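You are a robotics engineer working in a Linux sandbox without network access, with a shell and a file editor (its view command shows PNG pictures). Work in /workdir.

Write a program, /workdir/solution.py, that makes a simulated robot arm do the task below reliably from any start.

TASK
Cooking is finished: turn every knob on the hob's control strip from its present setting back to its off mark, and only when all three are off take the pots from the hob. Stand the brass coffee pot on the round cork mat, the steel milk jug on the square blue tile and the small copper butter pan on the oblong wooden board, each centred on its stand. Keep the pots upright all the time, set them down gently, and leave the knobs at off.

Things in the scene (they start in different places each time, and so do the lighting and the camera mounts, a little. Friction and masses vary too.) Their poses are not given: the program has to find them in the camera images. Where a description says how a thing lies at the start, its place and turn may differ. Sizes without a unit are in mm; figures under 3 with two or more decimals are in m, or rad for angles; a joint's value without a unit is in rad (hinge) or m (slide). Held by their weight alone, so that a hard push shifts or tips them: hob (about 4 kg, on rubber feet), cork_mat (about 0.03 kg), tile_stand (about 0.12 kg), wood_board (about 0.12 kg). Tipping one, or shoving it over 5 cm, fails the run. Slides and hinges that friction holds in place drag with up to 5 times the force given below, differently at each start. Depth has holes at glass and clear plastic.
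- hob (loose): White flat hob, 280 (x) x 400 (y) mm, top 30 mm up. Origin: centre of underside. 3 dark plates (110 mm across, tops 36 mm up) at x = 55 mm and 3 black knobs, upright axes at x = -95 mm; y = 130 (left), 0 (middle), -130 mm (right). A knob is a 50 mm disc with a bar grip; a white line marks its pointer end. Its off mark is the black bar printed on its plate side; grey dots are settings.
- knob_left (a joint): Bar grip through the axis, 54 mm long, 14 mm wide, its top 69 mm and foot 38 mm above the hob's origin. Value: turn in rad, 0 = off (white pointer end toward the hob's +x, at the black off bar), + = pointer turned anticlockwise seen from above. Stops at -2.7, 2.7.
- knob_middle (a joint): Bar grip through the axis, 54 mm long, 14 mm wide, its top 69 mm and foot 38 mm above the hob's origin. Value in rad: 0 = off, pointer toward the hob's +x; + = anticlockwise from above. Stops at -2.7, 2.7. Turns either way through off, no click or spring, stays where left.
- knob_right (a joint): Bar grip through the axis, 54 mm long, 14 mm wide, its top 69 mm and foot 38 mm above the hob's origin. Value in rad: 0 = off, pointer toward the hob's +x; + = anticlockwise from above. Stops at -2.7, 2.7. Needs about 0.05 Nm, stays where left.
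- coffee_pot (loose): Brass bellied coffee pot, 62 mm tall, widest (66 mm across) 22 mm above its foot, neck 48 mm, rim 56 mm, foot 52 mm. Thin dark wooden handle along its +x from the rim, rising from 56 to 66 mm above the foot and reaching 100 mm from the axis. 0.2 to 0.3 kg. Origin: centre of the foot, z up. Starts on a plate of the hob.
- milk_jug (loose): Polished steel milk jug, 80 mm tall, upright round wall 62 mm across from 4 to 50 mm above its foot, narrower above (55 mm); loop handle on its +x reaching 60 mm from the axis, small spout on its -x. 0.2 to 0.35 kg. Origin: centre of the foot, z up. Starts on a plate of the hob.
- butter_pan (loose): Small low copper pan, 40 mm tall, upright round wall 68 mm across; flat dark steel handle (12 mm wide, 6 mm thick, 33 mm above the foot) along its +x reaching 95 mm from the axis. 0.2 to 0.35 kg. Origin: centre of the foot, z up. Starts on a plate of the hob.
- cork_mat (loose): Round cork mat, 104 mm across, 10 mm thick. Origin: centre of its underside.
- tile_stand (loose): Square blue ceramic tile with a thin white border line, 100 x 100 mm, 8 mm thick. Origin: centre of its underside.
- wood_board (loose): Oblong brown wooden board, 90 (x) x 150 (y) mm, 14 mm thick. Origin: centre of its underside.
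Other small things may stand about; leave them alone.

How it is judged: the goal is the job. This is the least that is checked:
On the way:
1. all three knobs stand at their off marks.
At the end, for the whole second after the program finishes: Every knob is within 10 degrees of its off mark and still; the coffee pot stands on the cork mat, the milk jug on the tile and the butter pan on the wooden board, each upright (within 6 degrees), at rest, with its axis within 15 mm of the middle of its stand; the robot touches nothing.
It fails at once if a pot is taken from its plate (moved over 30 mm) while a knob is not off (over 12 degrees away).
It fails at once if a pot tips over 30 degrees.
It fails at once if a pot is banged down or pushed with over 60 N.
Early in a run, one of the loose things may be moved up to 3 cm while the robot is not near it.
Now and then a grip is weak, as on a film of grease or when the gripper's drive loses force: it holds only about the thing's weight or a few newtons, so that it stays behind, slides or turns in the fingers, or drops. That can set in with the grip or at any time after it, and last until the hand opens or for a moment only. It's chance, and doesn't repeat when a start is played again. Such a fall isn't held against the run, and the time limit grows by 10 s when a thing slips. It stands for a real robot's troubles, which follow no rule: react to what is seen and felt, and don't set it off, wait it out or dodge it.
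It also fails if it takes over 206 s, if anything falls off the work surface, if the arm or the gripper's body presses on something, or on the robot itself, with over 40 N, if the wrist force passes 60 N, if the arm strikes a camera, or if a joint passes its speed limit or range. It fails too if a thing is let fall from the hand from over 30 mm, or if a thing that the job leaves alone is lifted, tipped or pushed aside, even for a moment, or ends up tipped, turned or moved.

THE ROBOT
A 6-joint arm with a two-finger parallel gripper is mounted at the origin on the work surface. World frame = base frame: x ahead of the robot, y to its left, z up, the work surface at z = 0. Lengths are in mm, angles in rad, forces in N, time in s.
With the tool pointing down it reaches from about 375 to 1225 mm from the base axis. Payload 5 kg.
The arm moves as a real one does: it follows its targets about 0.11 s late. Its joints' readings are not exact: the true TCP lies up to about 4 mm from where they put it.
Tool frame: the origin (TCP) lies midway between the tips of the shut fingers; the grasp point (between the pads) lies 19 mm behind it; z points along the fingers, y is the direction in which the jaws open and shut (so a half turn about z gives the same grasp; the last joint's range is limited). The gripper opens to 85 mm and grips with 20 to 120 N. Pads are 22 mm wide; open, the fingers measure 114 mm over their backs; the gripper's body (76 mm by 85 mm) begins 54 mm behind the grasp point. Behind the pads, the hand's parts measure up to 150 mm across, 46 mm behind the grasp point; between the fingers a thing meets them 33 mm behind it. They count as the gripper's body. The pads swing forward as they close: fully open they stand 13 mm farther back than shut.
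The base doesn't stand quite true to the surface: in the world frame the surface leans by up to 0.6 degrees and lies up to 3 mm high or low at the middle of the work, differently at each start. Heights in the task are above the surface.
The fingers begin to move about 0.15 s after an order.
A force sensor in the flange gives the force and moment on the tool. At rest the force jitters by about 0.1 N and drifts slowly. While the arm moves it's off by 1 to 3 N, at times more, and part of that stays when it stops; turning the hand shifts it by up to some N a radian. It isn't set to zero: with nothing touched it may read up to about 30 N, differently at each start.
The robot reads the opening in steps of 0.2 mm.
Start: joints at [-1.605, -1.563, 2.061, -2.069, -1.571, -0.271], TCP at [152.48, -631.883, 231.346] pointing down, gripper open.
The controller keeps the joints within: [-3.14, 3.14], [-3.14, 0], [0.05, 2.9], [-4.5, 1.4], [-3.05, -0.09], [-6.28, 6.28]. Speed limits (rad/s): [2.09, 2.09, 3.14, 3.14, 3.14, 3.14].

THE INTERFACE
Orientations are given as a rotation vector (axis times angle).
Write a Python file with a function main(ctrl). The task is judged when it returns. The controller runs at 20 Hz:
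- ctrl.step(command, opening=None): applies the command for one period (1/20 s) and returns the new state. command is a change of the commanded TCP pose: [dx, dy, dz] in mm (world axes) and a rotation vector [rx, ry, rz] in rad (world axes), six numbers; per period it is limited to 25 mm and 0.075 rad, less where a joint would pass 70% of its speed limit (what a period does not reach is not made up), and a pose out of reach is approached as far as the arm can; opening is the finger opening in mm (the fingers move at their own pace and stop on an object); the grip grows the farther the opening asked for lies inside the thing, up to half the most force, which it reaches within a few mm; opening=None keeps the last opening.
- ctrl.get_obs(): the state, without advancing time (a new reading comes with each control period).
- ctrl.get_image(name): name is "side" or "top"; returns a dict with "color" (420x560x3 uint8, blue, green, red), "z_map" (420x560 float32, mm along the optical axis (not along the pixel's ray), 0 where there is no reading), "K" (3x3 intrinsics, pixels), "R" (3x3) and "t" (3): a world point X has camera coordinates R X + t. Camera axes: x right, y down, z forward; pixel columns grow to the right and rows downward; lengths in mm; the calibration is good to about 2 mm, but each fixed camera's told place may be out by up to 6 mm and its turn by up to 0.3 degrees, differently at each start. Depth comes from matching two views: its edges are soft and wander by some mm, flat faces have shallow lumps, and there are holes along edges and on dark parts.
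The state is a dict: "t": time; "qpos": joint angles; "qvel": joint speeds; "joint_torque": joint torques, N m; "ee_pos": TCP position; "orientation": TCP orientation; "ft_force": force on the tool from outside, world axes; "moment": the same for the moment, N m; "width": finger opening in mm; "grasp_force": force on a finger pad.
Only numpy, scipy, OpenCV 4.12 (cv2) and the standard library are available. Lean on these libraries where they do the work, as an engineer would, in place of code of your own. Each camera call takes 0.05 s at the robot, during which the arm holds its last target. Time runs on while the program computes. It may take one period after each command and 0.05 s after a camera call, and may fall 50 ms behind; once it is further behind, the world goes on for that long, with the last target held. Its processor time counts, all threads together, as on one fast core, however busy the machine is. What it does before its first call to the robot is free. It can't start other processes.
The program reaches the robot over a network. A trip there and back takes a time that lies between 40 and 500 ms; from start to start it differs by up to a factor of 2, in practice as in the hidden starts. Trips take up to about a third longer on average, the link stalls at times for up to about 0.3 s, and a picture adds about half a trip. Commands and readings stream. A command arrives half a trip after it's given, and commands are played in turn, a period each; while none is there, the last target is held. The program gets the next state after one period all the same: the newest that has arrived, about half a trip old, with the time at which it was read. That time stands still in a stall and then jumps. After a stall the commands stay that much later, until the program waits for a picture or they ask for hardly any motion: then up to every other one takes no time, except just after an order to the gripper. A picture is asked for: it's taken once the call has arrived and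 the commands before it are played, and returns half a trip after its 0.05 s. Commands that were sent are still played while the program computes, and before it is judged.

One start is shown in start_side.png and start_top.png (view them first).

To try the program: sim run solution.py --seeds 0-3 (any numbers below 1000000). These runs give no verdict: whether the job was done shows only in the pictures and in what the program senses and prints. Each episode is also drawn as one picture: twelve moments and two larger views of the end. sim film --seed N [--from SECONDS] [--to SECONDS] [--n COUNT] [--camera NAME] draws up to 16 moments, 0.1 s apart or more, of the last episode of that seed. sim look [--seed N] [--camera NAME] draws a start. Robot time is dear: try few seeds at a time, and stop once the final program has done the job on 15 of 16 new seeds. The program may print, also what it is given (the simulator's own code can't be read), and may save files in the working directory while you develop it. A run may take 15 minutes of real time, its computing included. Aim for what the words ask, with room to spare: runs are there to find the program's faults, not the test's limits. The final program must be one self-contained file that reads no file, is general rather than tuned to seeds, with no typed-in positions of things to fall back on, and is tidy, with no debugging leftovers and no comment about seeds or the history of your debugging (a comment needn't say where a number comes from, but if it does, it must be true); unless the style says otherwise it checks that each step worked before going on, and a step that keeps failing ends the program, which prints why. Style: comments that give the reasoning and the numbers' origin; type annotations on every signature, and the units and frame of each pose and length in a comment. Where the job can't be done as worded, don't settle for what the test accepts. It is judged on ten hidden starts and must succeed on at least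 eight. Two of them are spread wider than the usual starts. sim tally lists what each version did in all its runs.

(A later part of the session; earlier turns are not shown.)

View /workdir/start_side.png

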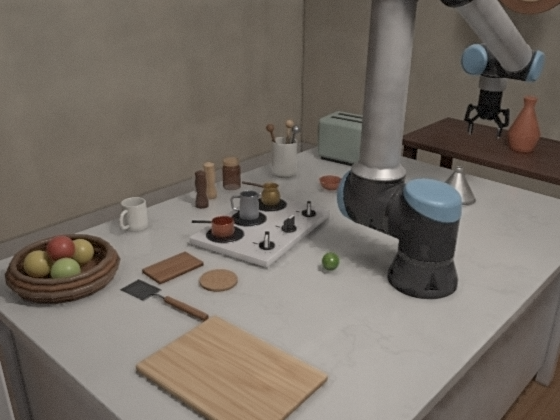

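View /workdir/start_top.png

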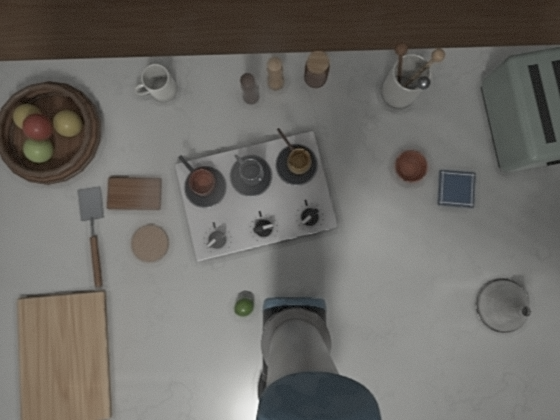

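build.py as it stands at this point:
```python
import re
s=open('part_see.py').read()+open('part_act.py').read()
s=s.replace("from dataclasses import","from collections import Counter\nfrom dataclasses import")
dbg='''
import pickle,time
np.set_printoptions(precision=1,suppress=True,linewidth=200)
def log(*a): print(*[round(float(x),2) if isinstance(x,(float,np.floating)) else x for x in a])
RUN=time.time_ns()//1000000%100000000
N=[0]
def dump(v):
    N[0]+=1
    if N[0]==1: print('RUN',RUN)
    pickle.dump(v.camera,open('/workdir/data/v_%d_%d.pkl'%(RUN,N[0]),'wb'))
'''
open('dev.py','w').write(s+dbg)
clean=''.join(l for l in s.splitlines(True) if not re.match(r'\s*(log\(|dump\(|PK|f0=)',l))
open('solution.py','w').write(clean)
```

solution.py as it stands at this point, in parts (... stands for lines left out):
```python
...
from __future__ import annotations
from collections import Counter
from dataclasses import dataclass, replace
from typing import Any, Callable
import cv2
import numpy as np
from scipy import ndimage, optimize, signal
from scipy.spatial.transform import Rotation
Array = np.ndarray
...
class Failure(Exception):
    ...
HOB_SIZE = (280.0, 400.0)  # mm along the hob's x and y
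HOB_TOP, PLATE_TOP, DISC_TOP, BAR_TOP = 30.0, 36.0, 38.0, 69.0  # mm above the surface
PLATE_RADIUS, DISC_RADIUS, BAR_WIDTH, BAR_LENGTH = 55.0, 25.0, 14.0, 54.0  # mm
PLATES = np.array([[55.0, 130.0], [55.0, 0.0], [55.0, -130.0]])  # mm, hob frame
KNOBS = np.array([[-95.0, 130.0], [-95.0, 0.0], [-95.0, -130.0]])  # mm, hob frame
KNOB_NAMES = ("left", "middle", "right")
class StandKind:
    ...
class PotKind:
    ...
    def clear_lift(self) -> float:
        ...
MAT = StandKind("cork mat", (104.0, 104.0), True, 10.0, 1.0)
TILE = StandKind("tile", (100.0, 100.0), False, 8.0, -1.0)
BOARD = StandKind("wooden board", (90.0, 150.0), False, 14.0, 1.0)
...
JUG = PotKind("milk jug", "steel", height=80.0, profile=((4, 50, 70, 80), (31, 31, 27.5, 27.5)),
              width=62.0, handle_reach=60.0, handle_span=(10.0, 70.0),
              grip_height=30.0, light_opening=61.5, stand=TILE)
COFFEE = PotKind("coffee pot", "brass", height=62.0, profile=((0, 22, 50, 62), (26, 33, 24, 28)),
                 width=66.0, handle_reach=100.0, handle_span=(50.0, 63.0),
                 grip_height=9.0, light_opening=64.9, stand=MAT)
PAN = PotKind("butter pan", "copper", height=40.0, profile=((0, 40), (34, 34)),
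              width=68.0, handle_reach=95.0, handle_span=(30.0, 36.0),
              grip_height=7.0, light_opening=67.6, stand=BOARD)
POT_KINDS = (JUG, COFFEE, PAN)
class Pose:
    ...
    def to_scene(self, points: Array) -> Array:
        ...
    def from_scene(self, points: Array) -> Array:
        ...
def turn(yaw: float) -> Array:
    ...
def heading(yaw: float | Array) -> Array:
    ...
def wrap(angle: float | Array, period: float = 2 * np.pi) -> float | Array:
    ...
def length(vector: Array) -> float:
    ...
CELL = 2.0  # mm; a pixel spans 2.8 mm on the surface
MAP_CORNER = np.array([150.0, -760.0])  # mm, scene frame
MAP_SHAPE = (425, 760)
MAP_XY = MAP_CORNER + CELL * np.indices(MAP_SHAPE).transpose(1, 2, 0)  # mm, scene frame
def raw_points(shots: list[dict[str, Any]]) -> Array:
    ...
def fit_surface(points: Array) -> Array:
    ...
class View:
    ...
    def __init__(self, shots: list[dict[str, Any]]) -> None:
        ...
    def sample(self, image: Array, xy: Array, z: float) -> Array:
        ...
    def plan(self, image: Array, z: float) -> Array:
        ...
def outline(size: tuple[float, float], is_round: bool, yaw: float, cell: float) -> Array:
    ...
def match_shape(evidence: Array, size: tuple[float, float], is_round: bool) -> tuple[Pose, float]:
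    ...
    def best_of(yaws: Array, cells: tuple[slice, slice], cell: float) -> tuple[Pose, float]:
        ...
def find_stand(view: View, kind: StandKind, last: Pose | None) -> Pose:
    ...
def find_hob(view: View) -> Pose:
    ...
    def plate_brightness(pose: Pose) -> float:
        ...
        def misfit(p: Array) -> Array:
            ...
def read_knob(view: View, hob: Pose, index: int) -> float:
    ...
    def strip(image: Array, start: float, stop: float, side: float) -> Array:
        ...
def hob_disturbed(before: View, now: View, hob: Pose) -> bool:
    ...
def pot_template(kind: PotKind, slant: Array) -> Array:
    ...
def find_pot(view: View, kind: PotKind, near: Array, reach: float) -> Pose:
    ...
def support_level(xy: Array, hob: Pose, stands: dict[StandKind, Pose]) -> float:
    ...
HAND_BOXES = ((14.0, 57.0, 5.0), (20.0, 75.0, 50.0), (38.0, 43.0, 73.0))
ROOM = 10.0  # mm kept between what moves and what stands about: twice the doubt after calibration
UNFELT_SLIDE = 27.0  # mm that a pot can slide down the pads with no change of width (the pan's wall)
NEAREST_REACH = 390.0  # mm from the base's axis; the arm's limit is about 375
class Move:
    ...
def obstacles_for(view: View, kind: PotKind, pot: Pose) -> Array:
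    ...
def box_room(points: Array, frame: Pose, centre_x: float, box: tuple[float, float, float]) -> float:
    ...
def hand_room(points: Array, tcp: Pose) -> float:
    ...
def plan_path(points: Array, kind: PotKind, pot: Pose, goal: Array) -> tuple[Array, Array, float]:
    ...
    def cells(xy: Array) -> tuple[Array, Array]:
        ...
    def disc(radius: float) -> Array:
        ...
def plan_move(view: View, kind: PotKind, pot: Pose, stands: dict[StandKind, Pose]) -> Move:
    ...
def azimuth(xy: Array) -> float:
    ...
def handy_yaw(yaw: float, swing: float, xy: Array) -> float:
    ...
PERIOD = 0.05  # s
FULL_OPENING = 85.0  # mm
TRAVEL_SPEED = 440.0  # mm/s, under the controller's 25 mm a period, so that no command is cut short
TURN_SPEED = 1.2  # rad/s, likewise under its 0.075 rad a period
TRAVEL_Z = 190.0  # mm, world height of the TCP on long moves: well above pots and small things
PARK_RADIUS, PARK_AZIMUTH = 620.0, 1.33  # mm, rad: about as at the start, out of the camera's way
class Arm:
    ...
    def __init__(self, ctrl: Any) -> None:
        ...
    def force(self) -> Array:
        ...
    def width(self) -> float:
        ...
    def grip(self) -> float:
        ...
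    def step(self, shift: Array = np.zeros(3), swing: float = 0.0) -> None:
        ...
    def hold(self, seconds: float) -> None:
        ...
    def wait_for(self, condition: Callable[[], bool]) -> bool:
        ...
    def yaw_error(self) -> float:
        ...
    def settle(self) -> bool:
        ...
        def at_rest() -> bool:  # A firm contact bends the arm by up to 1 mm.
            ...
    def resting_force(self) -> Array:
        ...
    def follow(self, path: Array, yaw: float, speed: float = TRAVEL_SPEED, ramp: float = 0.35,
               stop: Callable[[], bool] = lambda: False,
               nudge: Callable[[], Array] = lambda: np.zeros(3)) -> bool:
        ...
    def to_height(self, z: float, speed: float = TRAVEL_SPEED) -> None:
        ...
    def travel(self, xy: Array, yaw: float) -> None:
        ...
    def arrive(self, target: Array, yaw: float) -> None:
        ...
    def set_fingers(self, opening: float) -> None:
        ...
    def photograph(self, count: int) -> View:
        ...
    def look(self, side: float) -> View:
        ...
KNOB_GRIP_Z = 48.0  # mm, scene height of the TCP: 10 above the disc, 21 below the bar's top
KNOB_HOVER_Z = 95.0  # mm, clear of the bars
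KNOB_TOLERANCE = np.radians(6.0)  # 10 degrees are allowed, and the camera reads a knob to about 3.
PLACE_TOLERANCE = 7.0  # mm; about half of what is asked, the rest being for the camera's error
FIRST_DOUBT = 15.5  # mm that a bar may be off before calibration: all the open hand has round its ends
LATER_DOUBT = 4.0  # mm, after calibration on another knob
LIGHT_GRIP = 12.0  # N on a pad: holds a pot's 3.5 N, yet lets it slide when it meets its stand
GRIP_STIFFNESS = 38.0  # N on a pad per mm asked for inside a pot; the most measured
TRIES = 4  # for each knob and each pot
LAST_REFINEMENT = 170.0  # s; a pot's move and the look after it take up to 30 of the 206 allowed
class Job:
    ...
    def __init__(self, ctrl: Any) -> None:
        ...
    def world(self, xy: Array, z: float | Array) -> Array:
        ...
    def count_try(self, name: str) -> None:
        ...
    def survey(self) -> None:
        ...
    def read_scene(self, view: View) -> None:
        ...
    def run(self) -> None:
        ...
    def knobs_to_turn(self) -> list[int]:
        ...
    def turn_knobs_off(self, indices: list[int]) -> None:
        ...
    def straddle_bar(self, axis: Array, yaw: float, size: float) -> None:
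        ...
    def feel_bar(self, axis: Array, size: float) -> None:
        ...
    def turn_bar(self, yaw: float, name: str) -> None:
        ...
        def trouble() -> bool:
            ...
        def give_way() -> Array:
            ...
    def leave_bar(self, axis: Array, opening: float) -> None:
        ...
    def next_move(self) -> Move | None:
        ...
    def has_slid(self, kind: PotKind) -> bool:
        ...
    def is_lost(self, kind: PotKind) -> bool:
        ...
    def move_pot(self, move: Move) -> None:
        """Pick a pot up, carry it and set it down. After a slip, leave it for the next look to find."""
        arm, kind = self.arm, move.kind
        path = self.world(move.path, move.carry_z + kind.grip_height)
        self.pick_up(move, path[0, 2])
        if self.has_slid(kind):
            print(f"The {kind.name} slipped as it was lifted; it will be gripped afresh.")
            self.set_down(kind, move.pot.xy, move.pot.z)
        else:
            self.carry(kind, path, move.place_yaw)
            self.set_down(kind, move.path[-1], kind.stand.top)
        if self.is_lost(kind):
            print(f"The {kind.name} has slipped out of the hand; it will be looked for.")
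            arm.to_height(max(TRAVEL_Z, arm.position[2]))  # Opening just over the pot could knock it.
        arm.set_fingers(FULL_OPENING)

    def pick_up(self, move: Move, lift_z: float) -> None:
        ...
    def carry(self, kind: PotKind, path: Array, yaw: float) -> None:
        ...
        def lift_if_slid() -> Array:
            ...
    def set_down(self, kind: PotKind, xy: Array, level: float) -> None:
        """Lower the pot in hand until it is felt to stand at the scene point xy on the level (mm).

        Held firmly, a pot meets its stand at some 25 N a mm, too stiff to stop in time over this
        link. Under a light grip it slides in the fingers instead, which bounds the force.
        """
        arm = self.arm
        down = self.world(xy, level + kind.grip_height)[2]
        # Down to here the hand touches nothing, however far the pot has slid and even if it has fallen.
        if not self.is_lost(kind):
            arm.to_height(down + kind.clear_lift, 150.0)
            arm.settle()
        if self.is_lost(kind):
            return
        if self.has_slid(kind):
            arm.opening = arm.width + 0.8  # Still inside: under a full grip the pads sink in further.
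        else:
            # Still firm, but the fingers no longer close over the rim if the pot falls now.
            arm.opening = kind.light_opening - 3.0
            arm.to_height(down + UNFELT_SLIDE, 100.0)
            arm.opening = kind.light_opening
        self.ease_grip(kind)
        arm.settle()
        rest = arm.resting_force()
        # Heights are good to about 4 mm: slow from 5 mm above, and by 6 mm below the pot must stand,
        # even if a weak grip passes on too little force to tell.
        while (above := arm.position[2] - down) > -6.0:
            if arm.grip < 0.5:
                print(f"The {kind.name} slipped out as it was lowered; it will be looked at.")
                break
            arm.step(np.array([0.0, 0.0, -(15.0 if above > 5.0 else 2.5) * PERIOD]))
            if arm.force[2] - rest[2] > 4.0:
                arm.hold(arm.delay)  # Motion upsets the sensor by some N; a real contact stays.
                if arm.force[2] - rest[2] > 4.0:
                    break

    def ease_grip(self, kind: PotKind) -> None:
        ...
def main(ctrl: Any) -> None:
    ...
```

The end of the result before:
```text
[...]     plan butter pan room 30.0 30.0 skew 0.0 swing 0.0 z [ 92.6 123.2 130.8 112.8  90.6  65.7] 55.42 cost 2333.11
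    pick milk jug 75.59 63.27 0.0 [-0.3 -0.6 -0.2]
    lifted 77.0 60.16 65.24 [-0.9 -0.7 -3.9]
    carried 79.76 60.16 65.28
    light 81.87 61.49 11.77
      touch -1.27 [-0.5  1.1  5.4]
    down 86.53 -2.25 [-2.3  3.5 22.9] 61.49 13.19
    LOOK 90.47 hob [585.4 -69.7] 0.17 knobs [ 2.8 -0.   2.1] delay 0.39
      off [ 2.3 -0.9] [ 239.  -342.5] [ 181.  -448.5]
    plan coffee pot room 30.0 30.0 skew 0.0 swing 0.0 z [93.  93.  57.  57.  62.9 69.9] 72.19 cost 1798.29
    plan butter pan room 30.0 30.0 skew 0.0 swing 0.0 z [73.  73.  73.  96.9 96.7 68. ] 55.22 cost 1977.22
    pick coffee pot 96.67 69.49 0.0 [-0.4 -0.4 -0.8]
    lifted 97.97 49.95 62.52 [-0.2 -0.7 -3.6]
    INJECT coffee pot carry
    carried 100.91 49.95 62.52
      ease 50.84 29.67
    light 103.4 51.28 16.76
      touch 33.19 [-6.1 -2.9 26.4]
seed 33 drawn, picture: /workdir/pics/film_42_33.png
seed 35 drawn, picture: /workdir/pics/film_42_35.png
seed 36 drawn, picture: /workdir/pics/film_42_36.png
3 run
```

```bash
cd /workdir; python3 - <<'E'
s=open('part_act.py').read()
s=s.replace('''        if self.has_slid(kind):
            arm.opening = arm.width + 0.8  # Still inside: under a full grip the pads sink in further.
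        else:
''','''        if self.has_slid(kind):
            # Held by a narrower part it would wedge between the fingers, not slide: slow all the way.
            slow_from = np.inf
            arm.opening = arm.width + 0.8  # Still inside: under a full grip the pads sink in further.
        else:
            slow_from = 5.0  # mm above the expected touch, as heights are good to about 4 mm
''')
s=s.replace('''        # Heights are good to about 4 mm: slow from 5 mm above, and by 6 mm below the pot must stand,
        # even if a weak grip passes on too little force to tell.
''','''        # By 6 mm below the expected touch the pot stands, even if a weak grip passes on no force.
''').replace("above > 5.0 else","above > slow_from else")
open('part_act.py','w').write(s)
E
python3 build.py; (cat dev.py; sed -n '/^# test harness/,$p' inj.py) > inj2.py; sim run inj2.py --seeds 33,35,36 > r4.txt; grep -vE "^ *(stand|pot|grip|disturbed|feel|turned|plan) " r4.txt; cat solution.py
```

```text
seed 33: ran (148.81 s, 2.28 s of it while the program computed)
  peaks (forces smoothed over 0.04 s; joint_speed as a share of its limit): {'wrist_N': 24.48, 'joint_speed': 0.43}
  printed:
    RUN 23128788
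    LOOK 0.99 hob [599.1 -62.8] -0.27 knobs [  97.7 -100.   108.7] delay 0.33
    LOOK 53.33 hob [598.9 -62.9] -0.27 knobs [-0.6  0.9  0.6] delay 0.38
      off [190.1 230.5] [ 166.1 -393.5] [ 240.1 -335.5]
    pick milk jug 59.67 63.05 0.0 [ 0.3  0.5 -0.1]
    lifted 60.83 53.28 63.26 [-0.2  0.2 -3. ]
    INJECT milk jug carry
    carried 63.02 53.28 63.31
      ease 54.17 24.86
    light 65.38 54.39 14.3
      touch 25.45 [0.  1.2 4.2]
    down 75.92 24.88 [-0.7  2.8 12.9] 54.39 15.18
    LOOK 79.64 hob [599.  -62.9] -0.27 knobs [-0.5  1.1  0.8] delay 0.36
      off [ 0.6 -3.4] [ 168.1 -393.5] [ 240.1 -333.5]
    pick coffee pot 85.74 66.38 0.0 [ 0.6  0.1 -0.8]
    lifted 86.85 50.62 57.66 [ 0.4  0.3 -3.8]
    INJECT coffee pot lift
    The coffee pot slipped as it was lifted; it will be gripped afresh.
      ease 51.5 34.03
      ease 52.17 24.13
      ease 52.39 19.55
    light 89.94 52.61 17.21
      touch 28.7 [-3.   0.4  5.2]
    down 100.34 28.13 [-7.8  0.7 15.3] 52.61 21.82
    LOOK 105.34 hob [598.9 -62.9] -0.27 knobs [-0.6  1.3  1. ] delay 0.42
      off [-1.4  0.6] [ 168.1 -393.5] [ 240.1 -335.5]
    pick coffee pot 111.46 65.49 3.64 [-1.2 -1.6  1.1]
    lifted 112.88 62.83 65.88 [-0.1 -0.1 -2.9]
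    carried 115.61 62.83 65.93
    light 117.89 65.05 11.85
      touch -0.38 [-1.  -0.5  4.9]
    down 122.12 -1.0 [-4.  -2.2 15. ] 65.05 12.53
    LOOK 126.07 hob [599.  -62.9] -0.27 knobs [-0.2  1.   0.2] delay 0.35
      off [-1.4  0.6] [-2.3 -3.6] [ 240.1 -333.5]
    pick butter pan 132.37 68.82 0.0 [ 0.7 -0.3 -0.6]
    lifted 133.68 66.6 67.34 [ 0.6  0.1 -3.4]
    carried 136.88 66.38 67.44
    light 138.77 67.71 12.1
      touch -0.75 [-0.6 -0.3  4.9]
    down 143.18 -1.62 [-5.8 -1.  26.2] 67.71 13.66
    LOOK 147.11 hob [599.  -62.9] -0.27 knobs [-0.5  1.2  0.9] delay 0.35
      off [0.6 0.6] [-2.3 -3.6] [-0.4 -2.4]
    Done: the knobs are off and every pot stands on its stand.
seed 35: ran (137.52 s, 2.76 s of it while the program computed)
  peaks (forces smoothed over 0.04 s; joint_speed as a share of its limit): {'wrist_N': 17.86, 'joint_speed': 0.45}
  printed:
    RUN 23128519
    LOOK 0.75 hob [529.6 102.7] 0.34 knobs [  48.8 -132.7   83.6] delay 0.25
    LOOK 49.08 hob [529.5 102.7] 0.34 knobs [-1.5 -0.7  0.2] delay 0.29
      off [ 21.5 687. ] [ 225.5 -307. ] [ 111.5 -459. ]
    pick coffee pot 54.82 64.6 0.0 [ 0.2 -0.6 -0.8]
    lifted 55.92 50.39 60.27 [-0.6 -0.9 -2.7]
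    INJECT coffee pot lift
    The coffee pot slipped as it was lifted; it will be gripped afresh.
      ease 51.28 29.94
      ease 51.73 20.28
    light 58.41 51.95 16.93
      touch 28.6 [-1.5  0.8  4.2]
    down 68.71 28.12 [-7.2  1.2 15.4] 51.95 20.95
    LOOK 73.02 hob [529.5 102.7] 0.34 knobs [-1.1 -0.2  0.6] delay 0.33
      off [ 21.5 687. ] [ 225.5 -305. ] [ 113.5 -459. ]
    pick coffee pot 78.58 65.05 9.42 [ 0.8 -1.4  2.1]
    lifted 79.95 62.6 65.87 [ 0.2  0.  -2.2]
    carried 82.44 62.6 65.92
    light 84.47 64.82 11.18
      touch -1.16 [-2.2 -1.2  5.7]
    down 88.88 -1.75 [-5.4 -3.4 17.2] 65.05 11.86
    LOOK 92.18 hob [529.5 102.7] 0.34 knobs [-1.2 -0.7 -0.2] delay 0.26
      off [ 21.5 689. ] [-0.5 -3.7] [ 111.5 -459. ]
    pick butter pan 98.52 67.49 17.01 [-3.5  2.1  4.7]
    lifted 99.68 66.38 67.14 [-0.5 -0.4 -2.5]
    carried 102.98 66.16 72.32
    light 105.03 67.71 9.78
      touch 4.1 [-0.9 -0.3  4.6]
    down 107.28 3.5 [-2.2 -1.7 12.3] 67.71 10.56
    LOOK 110.8 hob [529.5 102.7] 0.34 knobs [-1.2 -0.2  0.2] delay 0.28
      off [ 21.5 689. ] [-0.5 -3.7] [-2.1 -4. ]
    pick milk jug 115.81 61.27 0.0 [-0.4  0.3 -0.2]
    lifted 116.9 53.06 63.21 [-0.3 -0.1 -3.7]
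    INJECT milk jug carry
    carried 120.67 53.06 63.26
      ease 53.95 31.4
    light 122.97 54.39 15.97
      touch 28.1 [0.1 1.3 4.5]
    down 132.27 27.63 [-0.5  2.4 10.4] 54.39 16.53
    LOOK 135.75 hob [529.5 102.6] 0.34 knobs [-1.3  0.1  0.5] delay 0.27
      off [ 4.2 -4.8] [-0.5 -3.7] [-2.1 -4. ]
    Done: the knobs are off and every pot stands on its stand.
seed 36: ran (146.38 s, 1.94 s of it while the program computed)
  peaks (forces smoothed over 0.04 s; joint_speed as a share of its limit): {'wrist_N': 18.66, 'joint_speed': 0.43}
  printed:
    RUN 23128437
    LOOK 0.96 hob [584.8 -69.8] 0.17 knobs [ 99.3 -80.6  83. ] delay 0.32
    LOOK 52.82 hob [585.4 -69.7] 0.17 knobs [2.8 0.1 2.3] delay 0.41
      off [213.  285.5] [ 239.  -342.5] [ 179.  -450.5]
    pick milk jug 58.79 63.05 0.0 [ 0.4  0.4 -0.9]
    lifted 59.92 53.28 63.36 [ 0.2 -0.  -3.8]
    INJECT milk jug lift
    The milk jug slipped as it was lifted; it will be gripped afresh.
      ease 54.17 26.62
    light 61.99 54.61 13.99
      touch 26.15 [-3.2  0.1  6.7]
    down 72.26 25.5 [-8.4  2.1 20. ] 54.61 15.22
    LOOK 77.11 hob [585.4 -69.7] 0.17 knobs [ 2.8 -0.2  2.2] delay 0.4
      off [213.  283.5] [ 237.  -342.5] [ 179.  -448.5]
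    pick milk jug 82.81 63.49 0.0 [ 0.6  0.1 -0.4]
    lifted 84.21 60.16 65.24 [ 0.1 -0.  -3.5]
    carried 86.85 60.16 65.29
    light 89.06 61.49 11.77
      touch -1.28 [-0.6  0.2  5. ]
    down 93.72 -2.12 [-1.7  2.7 20.9] 61.49 13.08
    LOOK 97.76 hob [585.3 -69.7] 0.17 knobs [ 3.  -0.4  1.7] delay 0.41
      off [ 4.8 -0.9] [ 239.  -342.5] [ 179.  -448.5]
    pick coffee pot 103.92 66.16 0.0 [-0.1 -0.4 -0.3]
    lifted 105.03 51.5 56.23 [-0.1 -0.1 -3.4]
    INJECT coffee pot carry
    carried 108.02 51.5 56.26
      ease 50.62 35.02
      ease 51.28 18.57
    light 111.08 51.28 14.27
      touch 35.24 [-0.2 -0.7  6.3]
    down 119.08 34.25 [-2.1 -0.1 14.6] 51.28 15.01
    LOOK 122.98 hob [585.3 -69.8] 0.17 knobs [ 2.7 -0.2  2.9] delay 0.41
      off [ 0.8 -0.9] [-3.2 -1.7] [ 179.  -450.5]
    pick butter pan 129.57 69.71 0.54 [-0.4  1.  -1. ]
    lifted 130.87 67.04 37.13 [-0.1 -0.1 -3.1]
    carried 133.92 67.04 37.12
    light 135.82 67.71 12.53
      touch -1.07 [-1.2 -0.4  7.4]
    down 140.37 -1.88 [-2.9 -0.5 20. ] 67.71 13.86
    LOOK 144.57 hob [585.3 -69.8] 0.17 knobs [ 2.8 -0.5  2.3] delay 0.4
      off [ 0.8 -0.9] [-3.2 -1.7] [-1.4 -1.6]
    Done: the knobs are off and every pot stands on its stand.
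seed 33 drawn, picture: /workdir/pics/film_45_33.png
seed 35 drawn, picture: /workdir/pics/film_45_35.png
seed 36 drawn, picture: /workdir/pics/film_45_36.png
3 run
"""Turn the hob's three knobs off, then stand each pot on its own stand.

Units: mm, rad, N, s. Two frames are used:
  world  the robot's base frame, in which the arm is commanded;
  scene  the world as the top camera sees it, levelled so that the work surface is z = 0.
The camera's told pose and the arm's readings together may be out by over 10 mm, more than the
open hand has to spare round a pot. So the level shift between the two frames is measured by touch,
by closing the fingers softly on the knobs' bars. The grips tolerate the few mm of doubt in height,
and pots are set down by feel.
Yaws are anticlockwise from +x, seen from above. The hand's yaw is that of the tool's x axis, so
the jaws close at right angles to it.
"""
from __future__ import annotations

from collections import Counter
from dataclasses import dataclass, replace
from typing import Any, Callable

import cv2
import numpy as np
from scipy import ndimage, optimize, signal
from scipy.spatial.transform import Rotation

Array = np.ndarray
cv2.setNumThreads(1)  # All threads count against the clock, so more of them gain nothing.


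class Failure(Exception):
    """A step did not work; the message says why."""


# ------------------------------------------------------------------------------------------------
# The things (sizes from the task; estimated where it gives none)
# ------------------------------------------------------------------------------------------------

HOB_SIZE = (280.0, 400.0)  # mm along the hob's x and y
HOB_TOP, PLATE_TOP, DISC_TOP, BAR_TOP = 30.0, 36.0, 38.0, 69.0  # mm above the surface
PLATE_RADIUS, DISC_RADIUS, BAR_WIDTH, BAR_LENGTH = 55.0, 25.0, 14.0, 54.0  # mm
PLATES = np.array([[55.0, 130.0], [55.0, 0.0], [55.0, -130.0]])  # mm, hob frame
KNOBS = np.array([[-95.0, 130.0], [-95.0, 0.0], [-95.0, -130.0]])  # mm, hob frame
KNOB_NAMES = ("left", "middle", "right")


@dataclass(frozen=True)
class StandKind:
    """A stand's shape and look."""
    name: str
    size: tuple[float, float]  # mm along its own x and y
    is_round: bool
    top: float  # mm above the surface
    warmth: float  # +1 if redder than the work surface, -1 if bluer


@dataclass(frozen=True)
class PotKind:
    """A pot's shape (mm; heights above its foot), how it is gripped and where it belongs."""
    name: str
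    metal: str
    height: float
    profile: tuple[tuple[float, ...], tuple[float, ...]]  # heights, and the wall's radii there
    width: float  # across the part that the pads hold
    handle_reach: float  # from the axis
    handle_span: tuple[float, float]  # heights of the handle's underside and top
    grip_height: float  # of the TCP
    light_opening: float  # the opening that was measured to grip it with about 12 N
    stand: StandKind

    @property
    def clear_lift(self) -> float:
        """The lift (mm) at which the fingers are clear of the rim if the pot stays behind."""
        return self.height - self.grip_height


MAT = StandKind("cork mat", (104.0, 104.0), True, 10.0, 1.0)
TILE = StandKind("tile", (100.0, 100.0), False, 8.0, -1.0)
BOARD = StandKind("wooden board", (90.0, 150.0), False, 14.0, 1.0)
# At these widths the pads' tips stand about 6 mm behind the TCP, and a thing meets the hand 52 mm
# behind it. So the jug is held as low as its rim allows, by the top 14 mm of its upright wall; the
# pads reach 6 mm below the coffee pot's belly; and they cover the upper two thirds of the pan.
JUG = PotKind("milk jug", "steel", height=80.0, profile=((4, 50, 70, 80), (31, 31, 27.5, 27.5)),
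              width=62.0, handle_reach=60.0, handle_span=(10.0, 70.0),
              grip_height=30.0, light_opening=61.5, stand=TILE)
COFFEE = PotKind("coffee pot", "brass", height=62.0, profile=((0, 22, 50, 62), (26, 33, 24, 28)),
                 width=66.0, handle_reach=100.0, handle_span=(50.0, 63.0),
                 grip_height=9.0, light_opening=64.9, stand=MAT)
PAN = PotKind("butter pan", "copper", height=40.0, profile=((0, 40), (34, 34)),
              width=68.0, handle_reach=95.0, handle_span=(30.0, 36.0),
              grip_height=7.0, light_opening=67.6, stand=BOARD)
POT_KINDS = (JUG, COFFEE, PAN)


@dataclass
class Pose:
    """Where a thing stands, in the scene frame."""
    xy: Array  # mm
    yaw: float  # rad; a pot's is that of its handle
    z: float = 0.0  # mm, height of its underside

    def to_scene(self, points: Array) -> Array:
        """Points (..., 2) in the thing's frame to the scene frame, mm."""
        return self.xy + points @ turn(self.yaw).T

    def from_scene(self, points: Array) -> Array:
        """Points (..., 2) in the scene frame to the thing's frame, mm."""
        return (points - self.xy) @ turn(self.yaw)


def turn(yaw: float) -> Array:
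    """The 2 x 2 matrix that turns by yaw (rad)."""
    return np.array([[np.cos(yaw), -np.sin(yaw)], [np.sin(yaw), np.cos(yaw)]])


def heading(yaw: float | Array) -> Array:
    """Unit vectors (..., 2) along the yaws (rad)."""
    return np.stack([np.cos(yaw), np.sin(yaw)], axis=-1)


def wrap(angle: float | Array, period: float = 2 * np.pi) -> float | Array:
    """The angle (rad) brought to within half a period of zero."""
    return (angle + period / 2) % period - period / 2


def length(vector: Array) -> float:
    """Euclidean length, in the vector's unit."""
    return float(np.linalg.norm(vector))


# ------------------------------------------------------------------------------------------------
# Seeing
# ------------------------------------------------------------------------------------------------

# Maps cover the part of the surface ahead of the robot; rows run along scene x, columns along y.
CELL = 2.0  # mm; a pixel spans 2.8 mm on the surface
MAP_CORNER = np.array([150.0, -760.0])  # mm, scene frame
MAP_SHAPE = (425, 760)
MAP_XY = MAP_CORNER + CELL * np.indices(MAP_SHAPE).transpose(1, 2, 0)  # mm, scene frame


def raw_points(shots: list[dict[str, Any]]) -> Array:
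    """Each pixel's point in the world frame as told (mm; NaN in holes), averaged over the shots."""
    depths = np.array([shot["z_map"] for shot in shots])
    count = (depths > 0).sum(axis=0)
    depth = np.where(count > 0, depths.sum(axis=0) / np.maximum(count, 1), np.nan)
    rows, cols = np.indices(depth.shape)
    rays = np.stack([cols, rows, np.ones_like(rows)], axis=-1) @ np.linalg.inv(shots[0]["K"]).T
    return (rays * depth[..., None] - shots[0]["t"]) @ shots[0]["R"]


def fit_surface(points: Array) -> Array:
    """The work surface as (a, b, c) in z = a x + b y + c, from world points in mm."""
    points = points[::4, ::4].reshape(-1, 3)
    # The surface's lean and height and the camera's error together stay within 25 mm of z = 0.
    points = points[(np.abs(points[:, 2]) < 25.0) & (points[:, 0] > MAP_CORNER[0])]
    if len(points) < 1000:
        raise Failure("the top camera does not show the work surface")
    basis = np.column_stack([points[:, :2], np.ones(len(points))])
    keep = np.ones(len(points), bool)
    for band in (8.0, 5.0, 3.0, 3.0, 3.0):  # mm; a narrowing band sheds the stands and boards
        plane = np.linalg.lstsq(basis[keep], points[keep, 2], rcond=None)[0]
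        keep = np.abs(basis @ plane - points[:, 2]) < band
    return plane


class View:
    """A few pictures from the top camera, averaged and put in the scene frame."""

    def __init__(self, shots: list[dict[str, Any]]) -> None:
        points = raw_points(shots)
        self.surface = fit_surface(points)
        points[..., 2] -= points[..., :2] @ self.surface[:2] + self.surface[2]
        self.points = points  # mm, scene frame, one per pixel
        self.camera = shots[0]
        self.height = points[..., 2].astype(np.float32)  # mm, per pixel
        holes = np.isnan(self.height)
        nearest = ndimage.distance_transform_edt(holes, return_distances=False, return_indices=True)
        self.filled_height = self.height[tuple(nearest)]
        self.eye = -self.camera["R"].T @ self.camera["t"]  # mm; the camera's place
        colour = np.mean([shot["color"] for shot in shots], axis=0, dtype=np.float32)
        # The bare surface is nearly white, which takes out the tint of the light.
        colour /= np.median(colour[np.abs(self.height) < 2.0], axis=0)
        blue, green, red = cv2.split(colour)
        self.grey = (blue + green + red) / 3
        self.warmth = (red - blue) / (red + blue + 0.02)
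        self.redness = (red - green) / (red + green + 0.02)

    def sample(self, image: Array, xy: Array, z: float) -> Array:
        """The image's values where the scene points xy (rows, columns, 2) at height z appear; mm."""
< truncated lines 328-877 >
...  self.calibrated = False
        self.tries: Counter[str] = Counter()

    def world(self, xy: Array, z: float | Array) -> Array:
        """Scene points xy (..., 2) at height z as world points (..., 3); mm."""
        height = xy @ self.surface[:2] + self.surface[2] + z
        return np.concatenate([xy + self.shift, np.asarray(height)[..., None]], axis=-1)

    def count_try(self, name: str) -> None:
        """Count an attempt at a step, and give up on one that keeps failing."""
        self.tries[name] += 1
        if self.tries[name] > TRIES:
            raise Failure(f"the {name} is still not right after {TRIES} tries")

    def survey(self) -> None:
        """Park the arm and find everything afresh; if that fails, once more from the other side."""
        side = 1.0 if self.arm.position[1] > 0 else -1.0
        try:
            self.read_scene(self.arm.look(side))
        except Failure as failure:
            print(f"Looking again, as {failure}.")
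            self.read_scene(self.arm.look(-side))

    def read_scene(self, view: View) -> None:
        """Take the hob, the knobs' angles (rad), the stands and the pots from a view."""
        self.view = view
        self.hob = find_hob(view)
        self.angles = [read_knob(view, self.hob, index) for index in range(len(KNOBS))]
        for kind in POT_KINDS:
            self.stands[kind.stand] = find_stand(view, kind.stand, self.stands.get(kind.stand))
        for kind in POT_KINDS:
            # 200 mm covers all plates from the middle one, and a pot that slipped out on the way.
            pot = find_pot(view, kind, self.sought.get(kind.name, self.hob.to_scene(PLATES[1])), 200.0)
            pot.z = support_level(pot.xy, self.hob, self.stands)
            self.pots[kind], self.sought[kind.name] = pot, pot.xy

    def run(self) -> None:
        """Knobs first, checked afresh before every pot; ends when a look shows nothing left to do."""
        while True:
            if on := self.knobs_to_turn():
                self.turn_knobs_off(on)
            elif move := self.next_move():
                self.count_try(move.kind.name)
                self.move_pot(move)
            else:
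                return
            self.survey()

    # Knobs ---------------------------------------------------------------------------------------

    def knobs_to_turn(self) -> list[int]:
        """The indices of the knobs that are not at off."""
        on = []
        for index, (name, angle) in enumerate(zip(KNOB_NAMES, self.angles)):
            # When the hand has twice set a knob to off, a small reading is the camera's own error.
            tolerance = KNOB_TOLERANCE if self.tries[f"{name} knob"] < 2 else np.radians(9.0)
            if abs(angle) > tolerance:
                on.append(index)
        # The calibration needs one knob gripped, even if all are off.
        return on if on or self.calibrated else [1]

    def turn_knobs_off(self, indices: list[int]) -> None:
        """Turn these knobs to off, the nearest first."""
        arm = self.arm
        axes = self.hob.to_scene(KNOBS)
        indices = sorted(indices, key=lambda index: length(axes[index] - arm.position[:2]))
        shifts = []
        for index in indices:
            axis, angle = axes[index], self.angles[index]
            yaw = handy_yaw(self.hob.yaw + angle, -angle, axis)
            arm.opening = BAR_WIDTH + 2 * FIRST_DOUBT
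            if index == indices[0]:
                arm.travel(self.world(axis, 0.0)[:2], yaw)
                arm.arrive(self.world(axis, KNOB_HOVER_Z), yaw)
                # The hob may have been moved since it was seen; a finger must not land on a bar.
                if hob_disturbed(self.view, arm.photograph(1), self.hob):
                    self.count_try("hob's place")
                    return
            self.count_try(f"{KNOB_NAMES[index]} knob")
            if self.calibrated:
                self.straddle_bar(axis, yaw, BAR_WIDTH)
                arm.set_fingers(BAR_WIDTH + 2 * LATER_DOUBT)
                self.feel_bar(axis, BAR_WIDTH)
            else:
                # Across the bar and then along it gives both parts of the shift.
                for jaws_yaw, size in ((yaw, BAR_WIDTH), (handy_yaw(yaw + np.pi / 2, 0.0, axis), BAR_LENGTH)):
                    self.straddle_bar(axis, jaws_yaw, size)
                    self.feel_bar(axis, size)
                    self.leave_bar(axis, FULL_OPENING)
                self.calibrated = True
                self.straddle_bar(axis, yaw, BAR_WIDTH)
            self.turn_bar(yaw - angle, KNOB_NAMES[index])
            self.leave_bar(axis, BAR_WIDTH + 2 * FIRST_DOUBT)
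            shifts.append(self.shift)
        self.shift = np.mean(shifts, axis=0)  # It differs by a mm or so from knob to knob.

    def straddle_bar(self, axis: Array, yaw: float, size: float) -> None:
        """Lower the open fingers at yaw (rad) round size mm of a bar, at the scene point axis (mm)."""
        self.arm.opening = size + 2 * FIRST_DOUBT
        self.arm.arrive(self.world(axis, KNOB_HOVER_Z), yaw)
        self.arm.to_height(self.world(axis, KNOB_GRIP_Z)[2], 120.0)
        self.arm.settle()

    def feel_bar(self, axis: Array, size: float) -> None:
        """Centre the fingers on the size mm of bar between them, and so correct the shift.

        They close until one touches: the gap left is twice the error, and the force tells on which
        side. A single finger gives about 10 N a mm, far softer than the fingertips do downward.
        """
        arm = self.arm
        rest, across = arm.resting_force(), heading(arm.yaw + np.pi / 2)
        until = arm.state["t"] + 20.0
        while arm.width > size + 0.5:
            # Never more than 2.5 mm ahead of the reading, so that a slow link cannot raise the force.
            arm.opening = min(arm.opening, max(arm.opening - 0.35, arm.width - 2.5))
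            arm.step()
            push = (arm.force - rest)[:2] @ across
            if abs(push) > 1.2 and arm.grip > 0.3:  # N; the force at rest jitters by 0.1.
                self.shift = self.shift + np.sign(push) * across * (arm.width - size) / 2
                break
            if arm.state["t"] > until:
                raise Failure("the fingers do not close on a knob's bar")
        arm.follow(self.world(axis, KNOB_GRIP_Z), arm.yaw, 40.0, 0.1)

    def turn_bar(self, yaw: float, name: str) -> None:
        """Grip the bar that is between the fingers and turn the hand to yaw (rad)."""
        arm = self.arm
        # The pads act as a fork, so a light grip (15 to 30 N) is enough. The hand gives way sideways,
        # so that what error is left in the axis does not drag the hob.
        arm.set_fingers(BAR_WIDTH - 0.7)
        rest = arm.resting_force()

        def trouble() -> bool:
            # A bar that stays behind prises the fingers apart.
            return length(arm.force - rest) > 30.0 or arm.width > BAR_WIDTH + 4.0

        def give_way() -> Array:
            # Against about 15 N a mm this halves a force in 0.6 s, slow enough for the link's delay.
            return 0.004 * (arm.force - rest) * [1.0, 1.0, 0.0]

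        if not arm.follow(arm.position, yaw, stop=trouble, nudge=give_way):
            print(f"The {name} knob did not follow the hand; it will be looked at again.")
        arm.settle()

    def leave_bar(self, axis: Array, opening: float) -> None:
        """Open the fingers (mm) and rise clear of the knob at the scene point axis (mm)."""
        self.arm.opening = opening
        self.arm.hold(0.3)  # Commands are played in turn, so only the fingers' own lag is waited for.
        self.arm.to_height(self.world(axis, KNOB_HOVER_Z)[2])

    # Pots ----------------------------------------------------------------------------------------

    def next_move(self) -> Move | None:
        """The least risky move of a pot that is not yet centred on its stand; None if all are."""
        # Late in the run there is no time to better a pot that is already within what is asked.
        tolerance = PLACE_TOLERANCE if self.arm.state["t"] < LAST_REFINEMENT else 13.0
        moves = []
        for kind, pot in self.pots.items():
            if length(pot.xy - self.stands[kind.stand].xy) > tolerance:
                move = plan_move(self.view, kind, pot, self.stands)
                if np.isinf(move.cost):  # Beside the hob or a stand, a higher grip may clear it.
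                    higher = replace(kind, grip_height=kind.grip_height + 6.0)
                    move = plan_move(self.view, higher, pot, self.stands)
                moves.append(move)
        best = min(moves, key=lambda move: move.cost, default=None)
        if best and np.isinf(best.cost):
            raise Failure(f"there is no room for the hand to move the {best.kind.name}")
        return best

    def has_slid(self, kind: PotKind) -> bool:
        """Whether the fingers have closed on a narrower part of the pot, or on nothing."""
        return self.arm.width < kind.light_opening - 3.2  # A full grip sinks in by up to 2.3 mm more.

    def is_lost(self, kind: PotKind) -> bool:
        """Whether the fingers have closed further than any part of the pot allows."""
        return self.arm.width < kind.width - 22.0

    def move_pot(self, move: Move) -> None:
        """Pick a pot up, carry it and set it down. After a slip, leave it for the next look to find."""
        arm, kind = self.arm, move.kind
        path = self.world(move.path, move.carry_z + kind.grip_height)
        self.pick_up(move, path[0, 2])
        if self.has_slid(kind):
            print(f"The {kind.name} slipped as it was lifted; it will be gripped afresh.")
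            self.set_down(kind, move.pot.xy, move.pot.z)
        else:
            self.carry(kind, path, move.place_yaw)
            self.set_down(kind, move.path[-1], kind.stand.top)
        if self.is_lost(kind):
            print(f"The {kind.name} has slipped out of the hand; it will be looked for.")
            arm.to_height(max(TRAVEL_Z, arm.position[2]))  # Opening just over the pot could knock it.
        arm.set_fingers(FULL_OPENING)

    def pick_up(self, move: Move, lift_z: float) -> None:
        """Grip the pot and raise the TCP to the world height lift_z (mm)."""
        arm, kind, pot = self.arm, move.kind, move.pot
        arm.opening = FULL_OPENING
        target = self.world(pot.xy, pot.z + kind.grip_height)
        arm.travel(target[:2], move.pick_yaw)
        arm.arrive(self.world(pot.xy, pot.z + kind.height + 15.0), move.pick_yaw)
        arm.to_height(target[2] - 3.0, 120.0)
        arm.settle()
        # The pads swing forward by about 3 mm over the last 10 mm of closing. The hand rises to
        # match, or the first pad to touch would jam the pot on its plate instead of centring it.
        arm.opening = kind.light_opening + 10.0
        arm.hold(0.15)
        for _ in range(13):
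            arm.opening -= 0.8
            arm.step(np.array([0.0, 0.0, 3.0 / 13]))
        arm.hold(0.25)
        # A full grip would press it down with 25 N, so the grip tightens only as the lift begins.
        arm.opening = kind.width - 25.0  # Far inside, so that the fingers follow a sliding pot.
        arm.hold(0.1)
        arm.to_height(lift_z, 100.0)
        arm.settle()

    def carry(self, kind: PotKind, path: Array, yaw: float) -> None:
        """Carry the pot along the TCP's path (n, 3; mm, world), turning to yaw (rad); stop if it is lost."""
        arm = self.arm
        lifts = iter(np.full(8, (kind.clear_lift - UNFELT_SLIDE) / 8))  # mm a period

        def lift_if_slid() -> Array:
            # A pot that has slid and then caught again hangs low, and must still clear the knobs.
            return np.array([0.0, 0.0, next(lifts, 0.0) if self.has_slid(kind) else 0.0])

        arm.follow(path, yaw, 250.0, 0.5, stop=lambda: self.is_lost(kind), nudge=lift_if_slid)
        self.sought[kind.name] = arm.state["ee_pos"][:2] - self.shift
        arm.settle()

    def set_down(self, kind: PotKind, xy: Array, level: float) -> None:
        """Lower the pot in hand until it is felt to stand at the scene point xy on the level (mm).

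        Held firmly, a pot meets its stand at some 25 N a mm, too stiff to stop in time over this
        link. Under a light grip it slides in the fingers instead, which bounds the force.
        """
        arm = self.arm
        down = self.world(xy, level + kind.grip_height)[2]
        # Down to here the hand touches nothing, however far the pot has slid and even if it has fallen.
        if not self.is_lost(kind):
            arm.to_height(down + kind.clear_lift, 150.0)
            arm.settle()
        if self.is_lost(kind):
            return
        if self.has_slid(kind):
            # Held by a narrower part it would wedge between the fingers, not slide: slow all the way.
            slow_from = np.inf
            arm.opening = arm.width + 0.8  # Still inside: under a full grip the pads sink in further.
        else:
            slow_from = 5.0  # mm above the expected touch, as heights are good to about 4 mm
            # Still firm, but the fingers no longer close over the rim if the pot falls now.
            arm.opening = kind.light_opening - 3.0
            arm.to_height(down + UNFELT_SLIDE, 100.0)
            arm.opening = kind.light_opening
        self.ease_grip(kind)
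        arm.settle()
        rest = arm.resting_force()
        # By 6 mm below the expected touch the pot stands, even if a weak grip passes on no force.
        while (above := arm.position[2] - down) > -6.0:
            if arm.grip < 0.5:
                print(f"The {kind.name} slipped out as it was lowered; it will be looked at.")
                break
            arm.step(np.array([0.0, 0.0, -(15.0 if above > slow_from else 2.5) * PERIOD]))
            if arm.force[2] - rest[2] > 4.0:
                arm.hold(arm.delay)  # Motion upsets the sensor by some N; a real contact stays.
                if arm.force[2] - rest[2] > 4.0:
                    break

    def ease_grip(self, kind: PotKind) -> None:
        """Having ordered a wider opening, widen it further by steps until the grip is light."""
        arm = self.arm
        for _ in range(4):
            # Each step must show in the readings before the next, or a stall would let the pot go.
            eased = max(arm.grip - 3.0, 1.5 * LIGHT_GRIP)
            arm.wait_for(lambda: arm.grip < eased)
            arm.hold(0.2)
            if arm.grip < 1.5 * LIGHT_GRIP:
                return
            arm.opening = min(arm.opening + (arm.grip - LIGHT_GRIP) / GRIP_STIFFNESS, kind.light_opening)


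def main(ctrl: Any) -> None:
    """Do the task, or print why it could not be done."""
    try:
        Job(ctrl).run()
        print("Done: the knobs are off and every pot stands on its stand.")
    except Failure as failure:
        print(f"Stopped: {failure}.")
```

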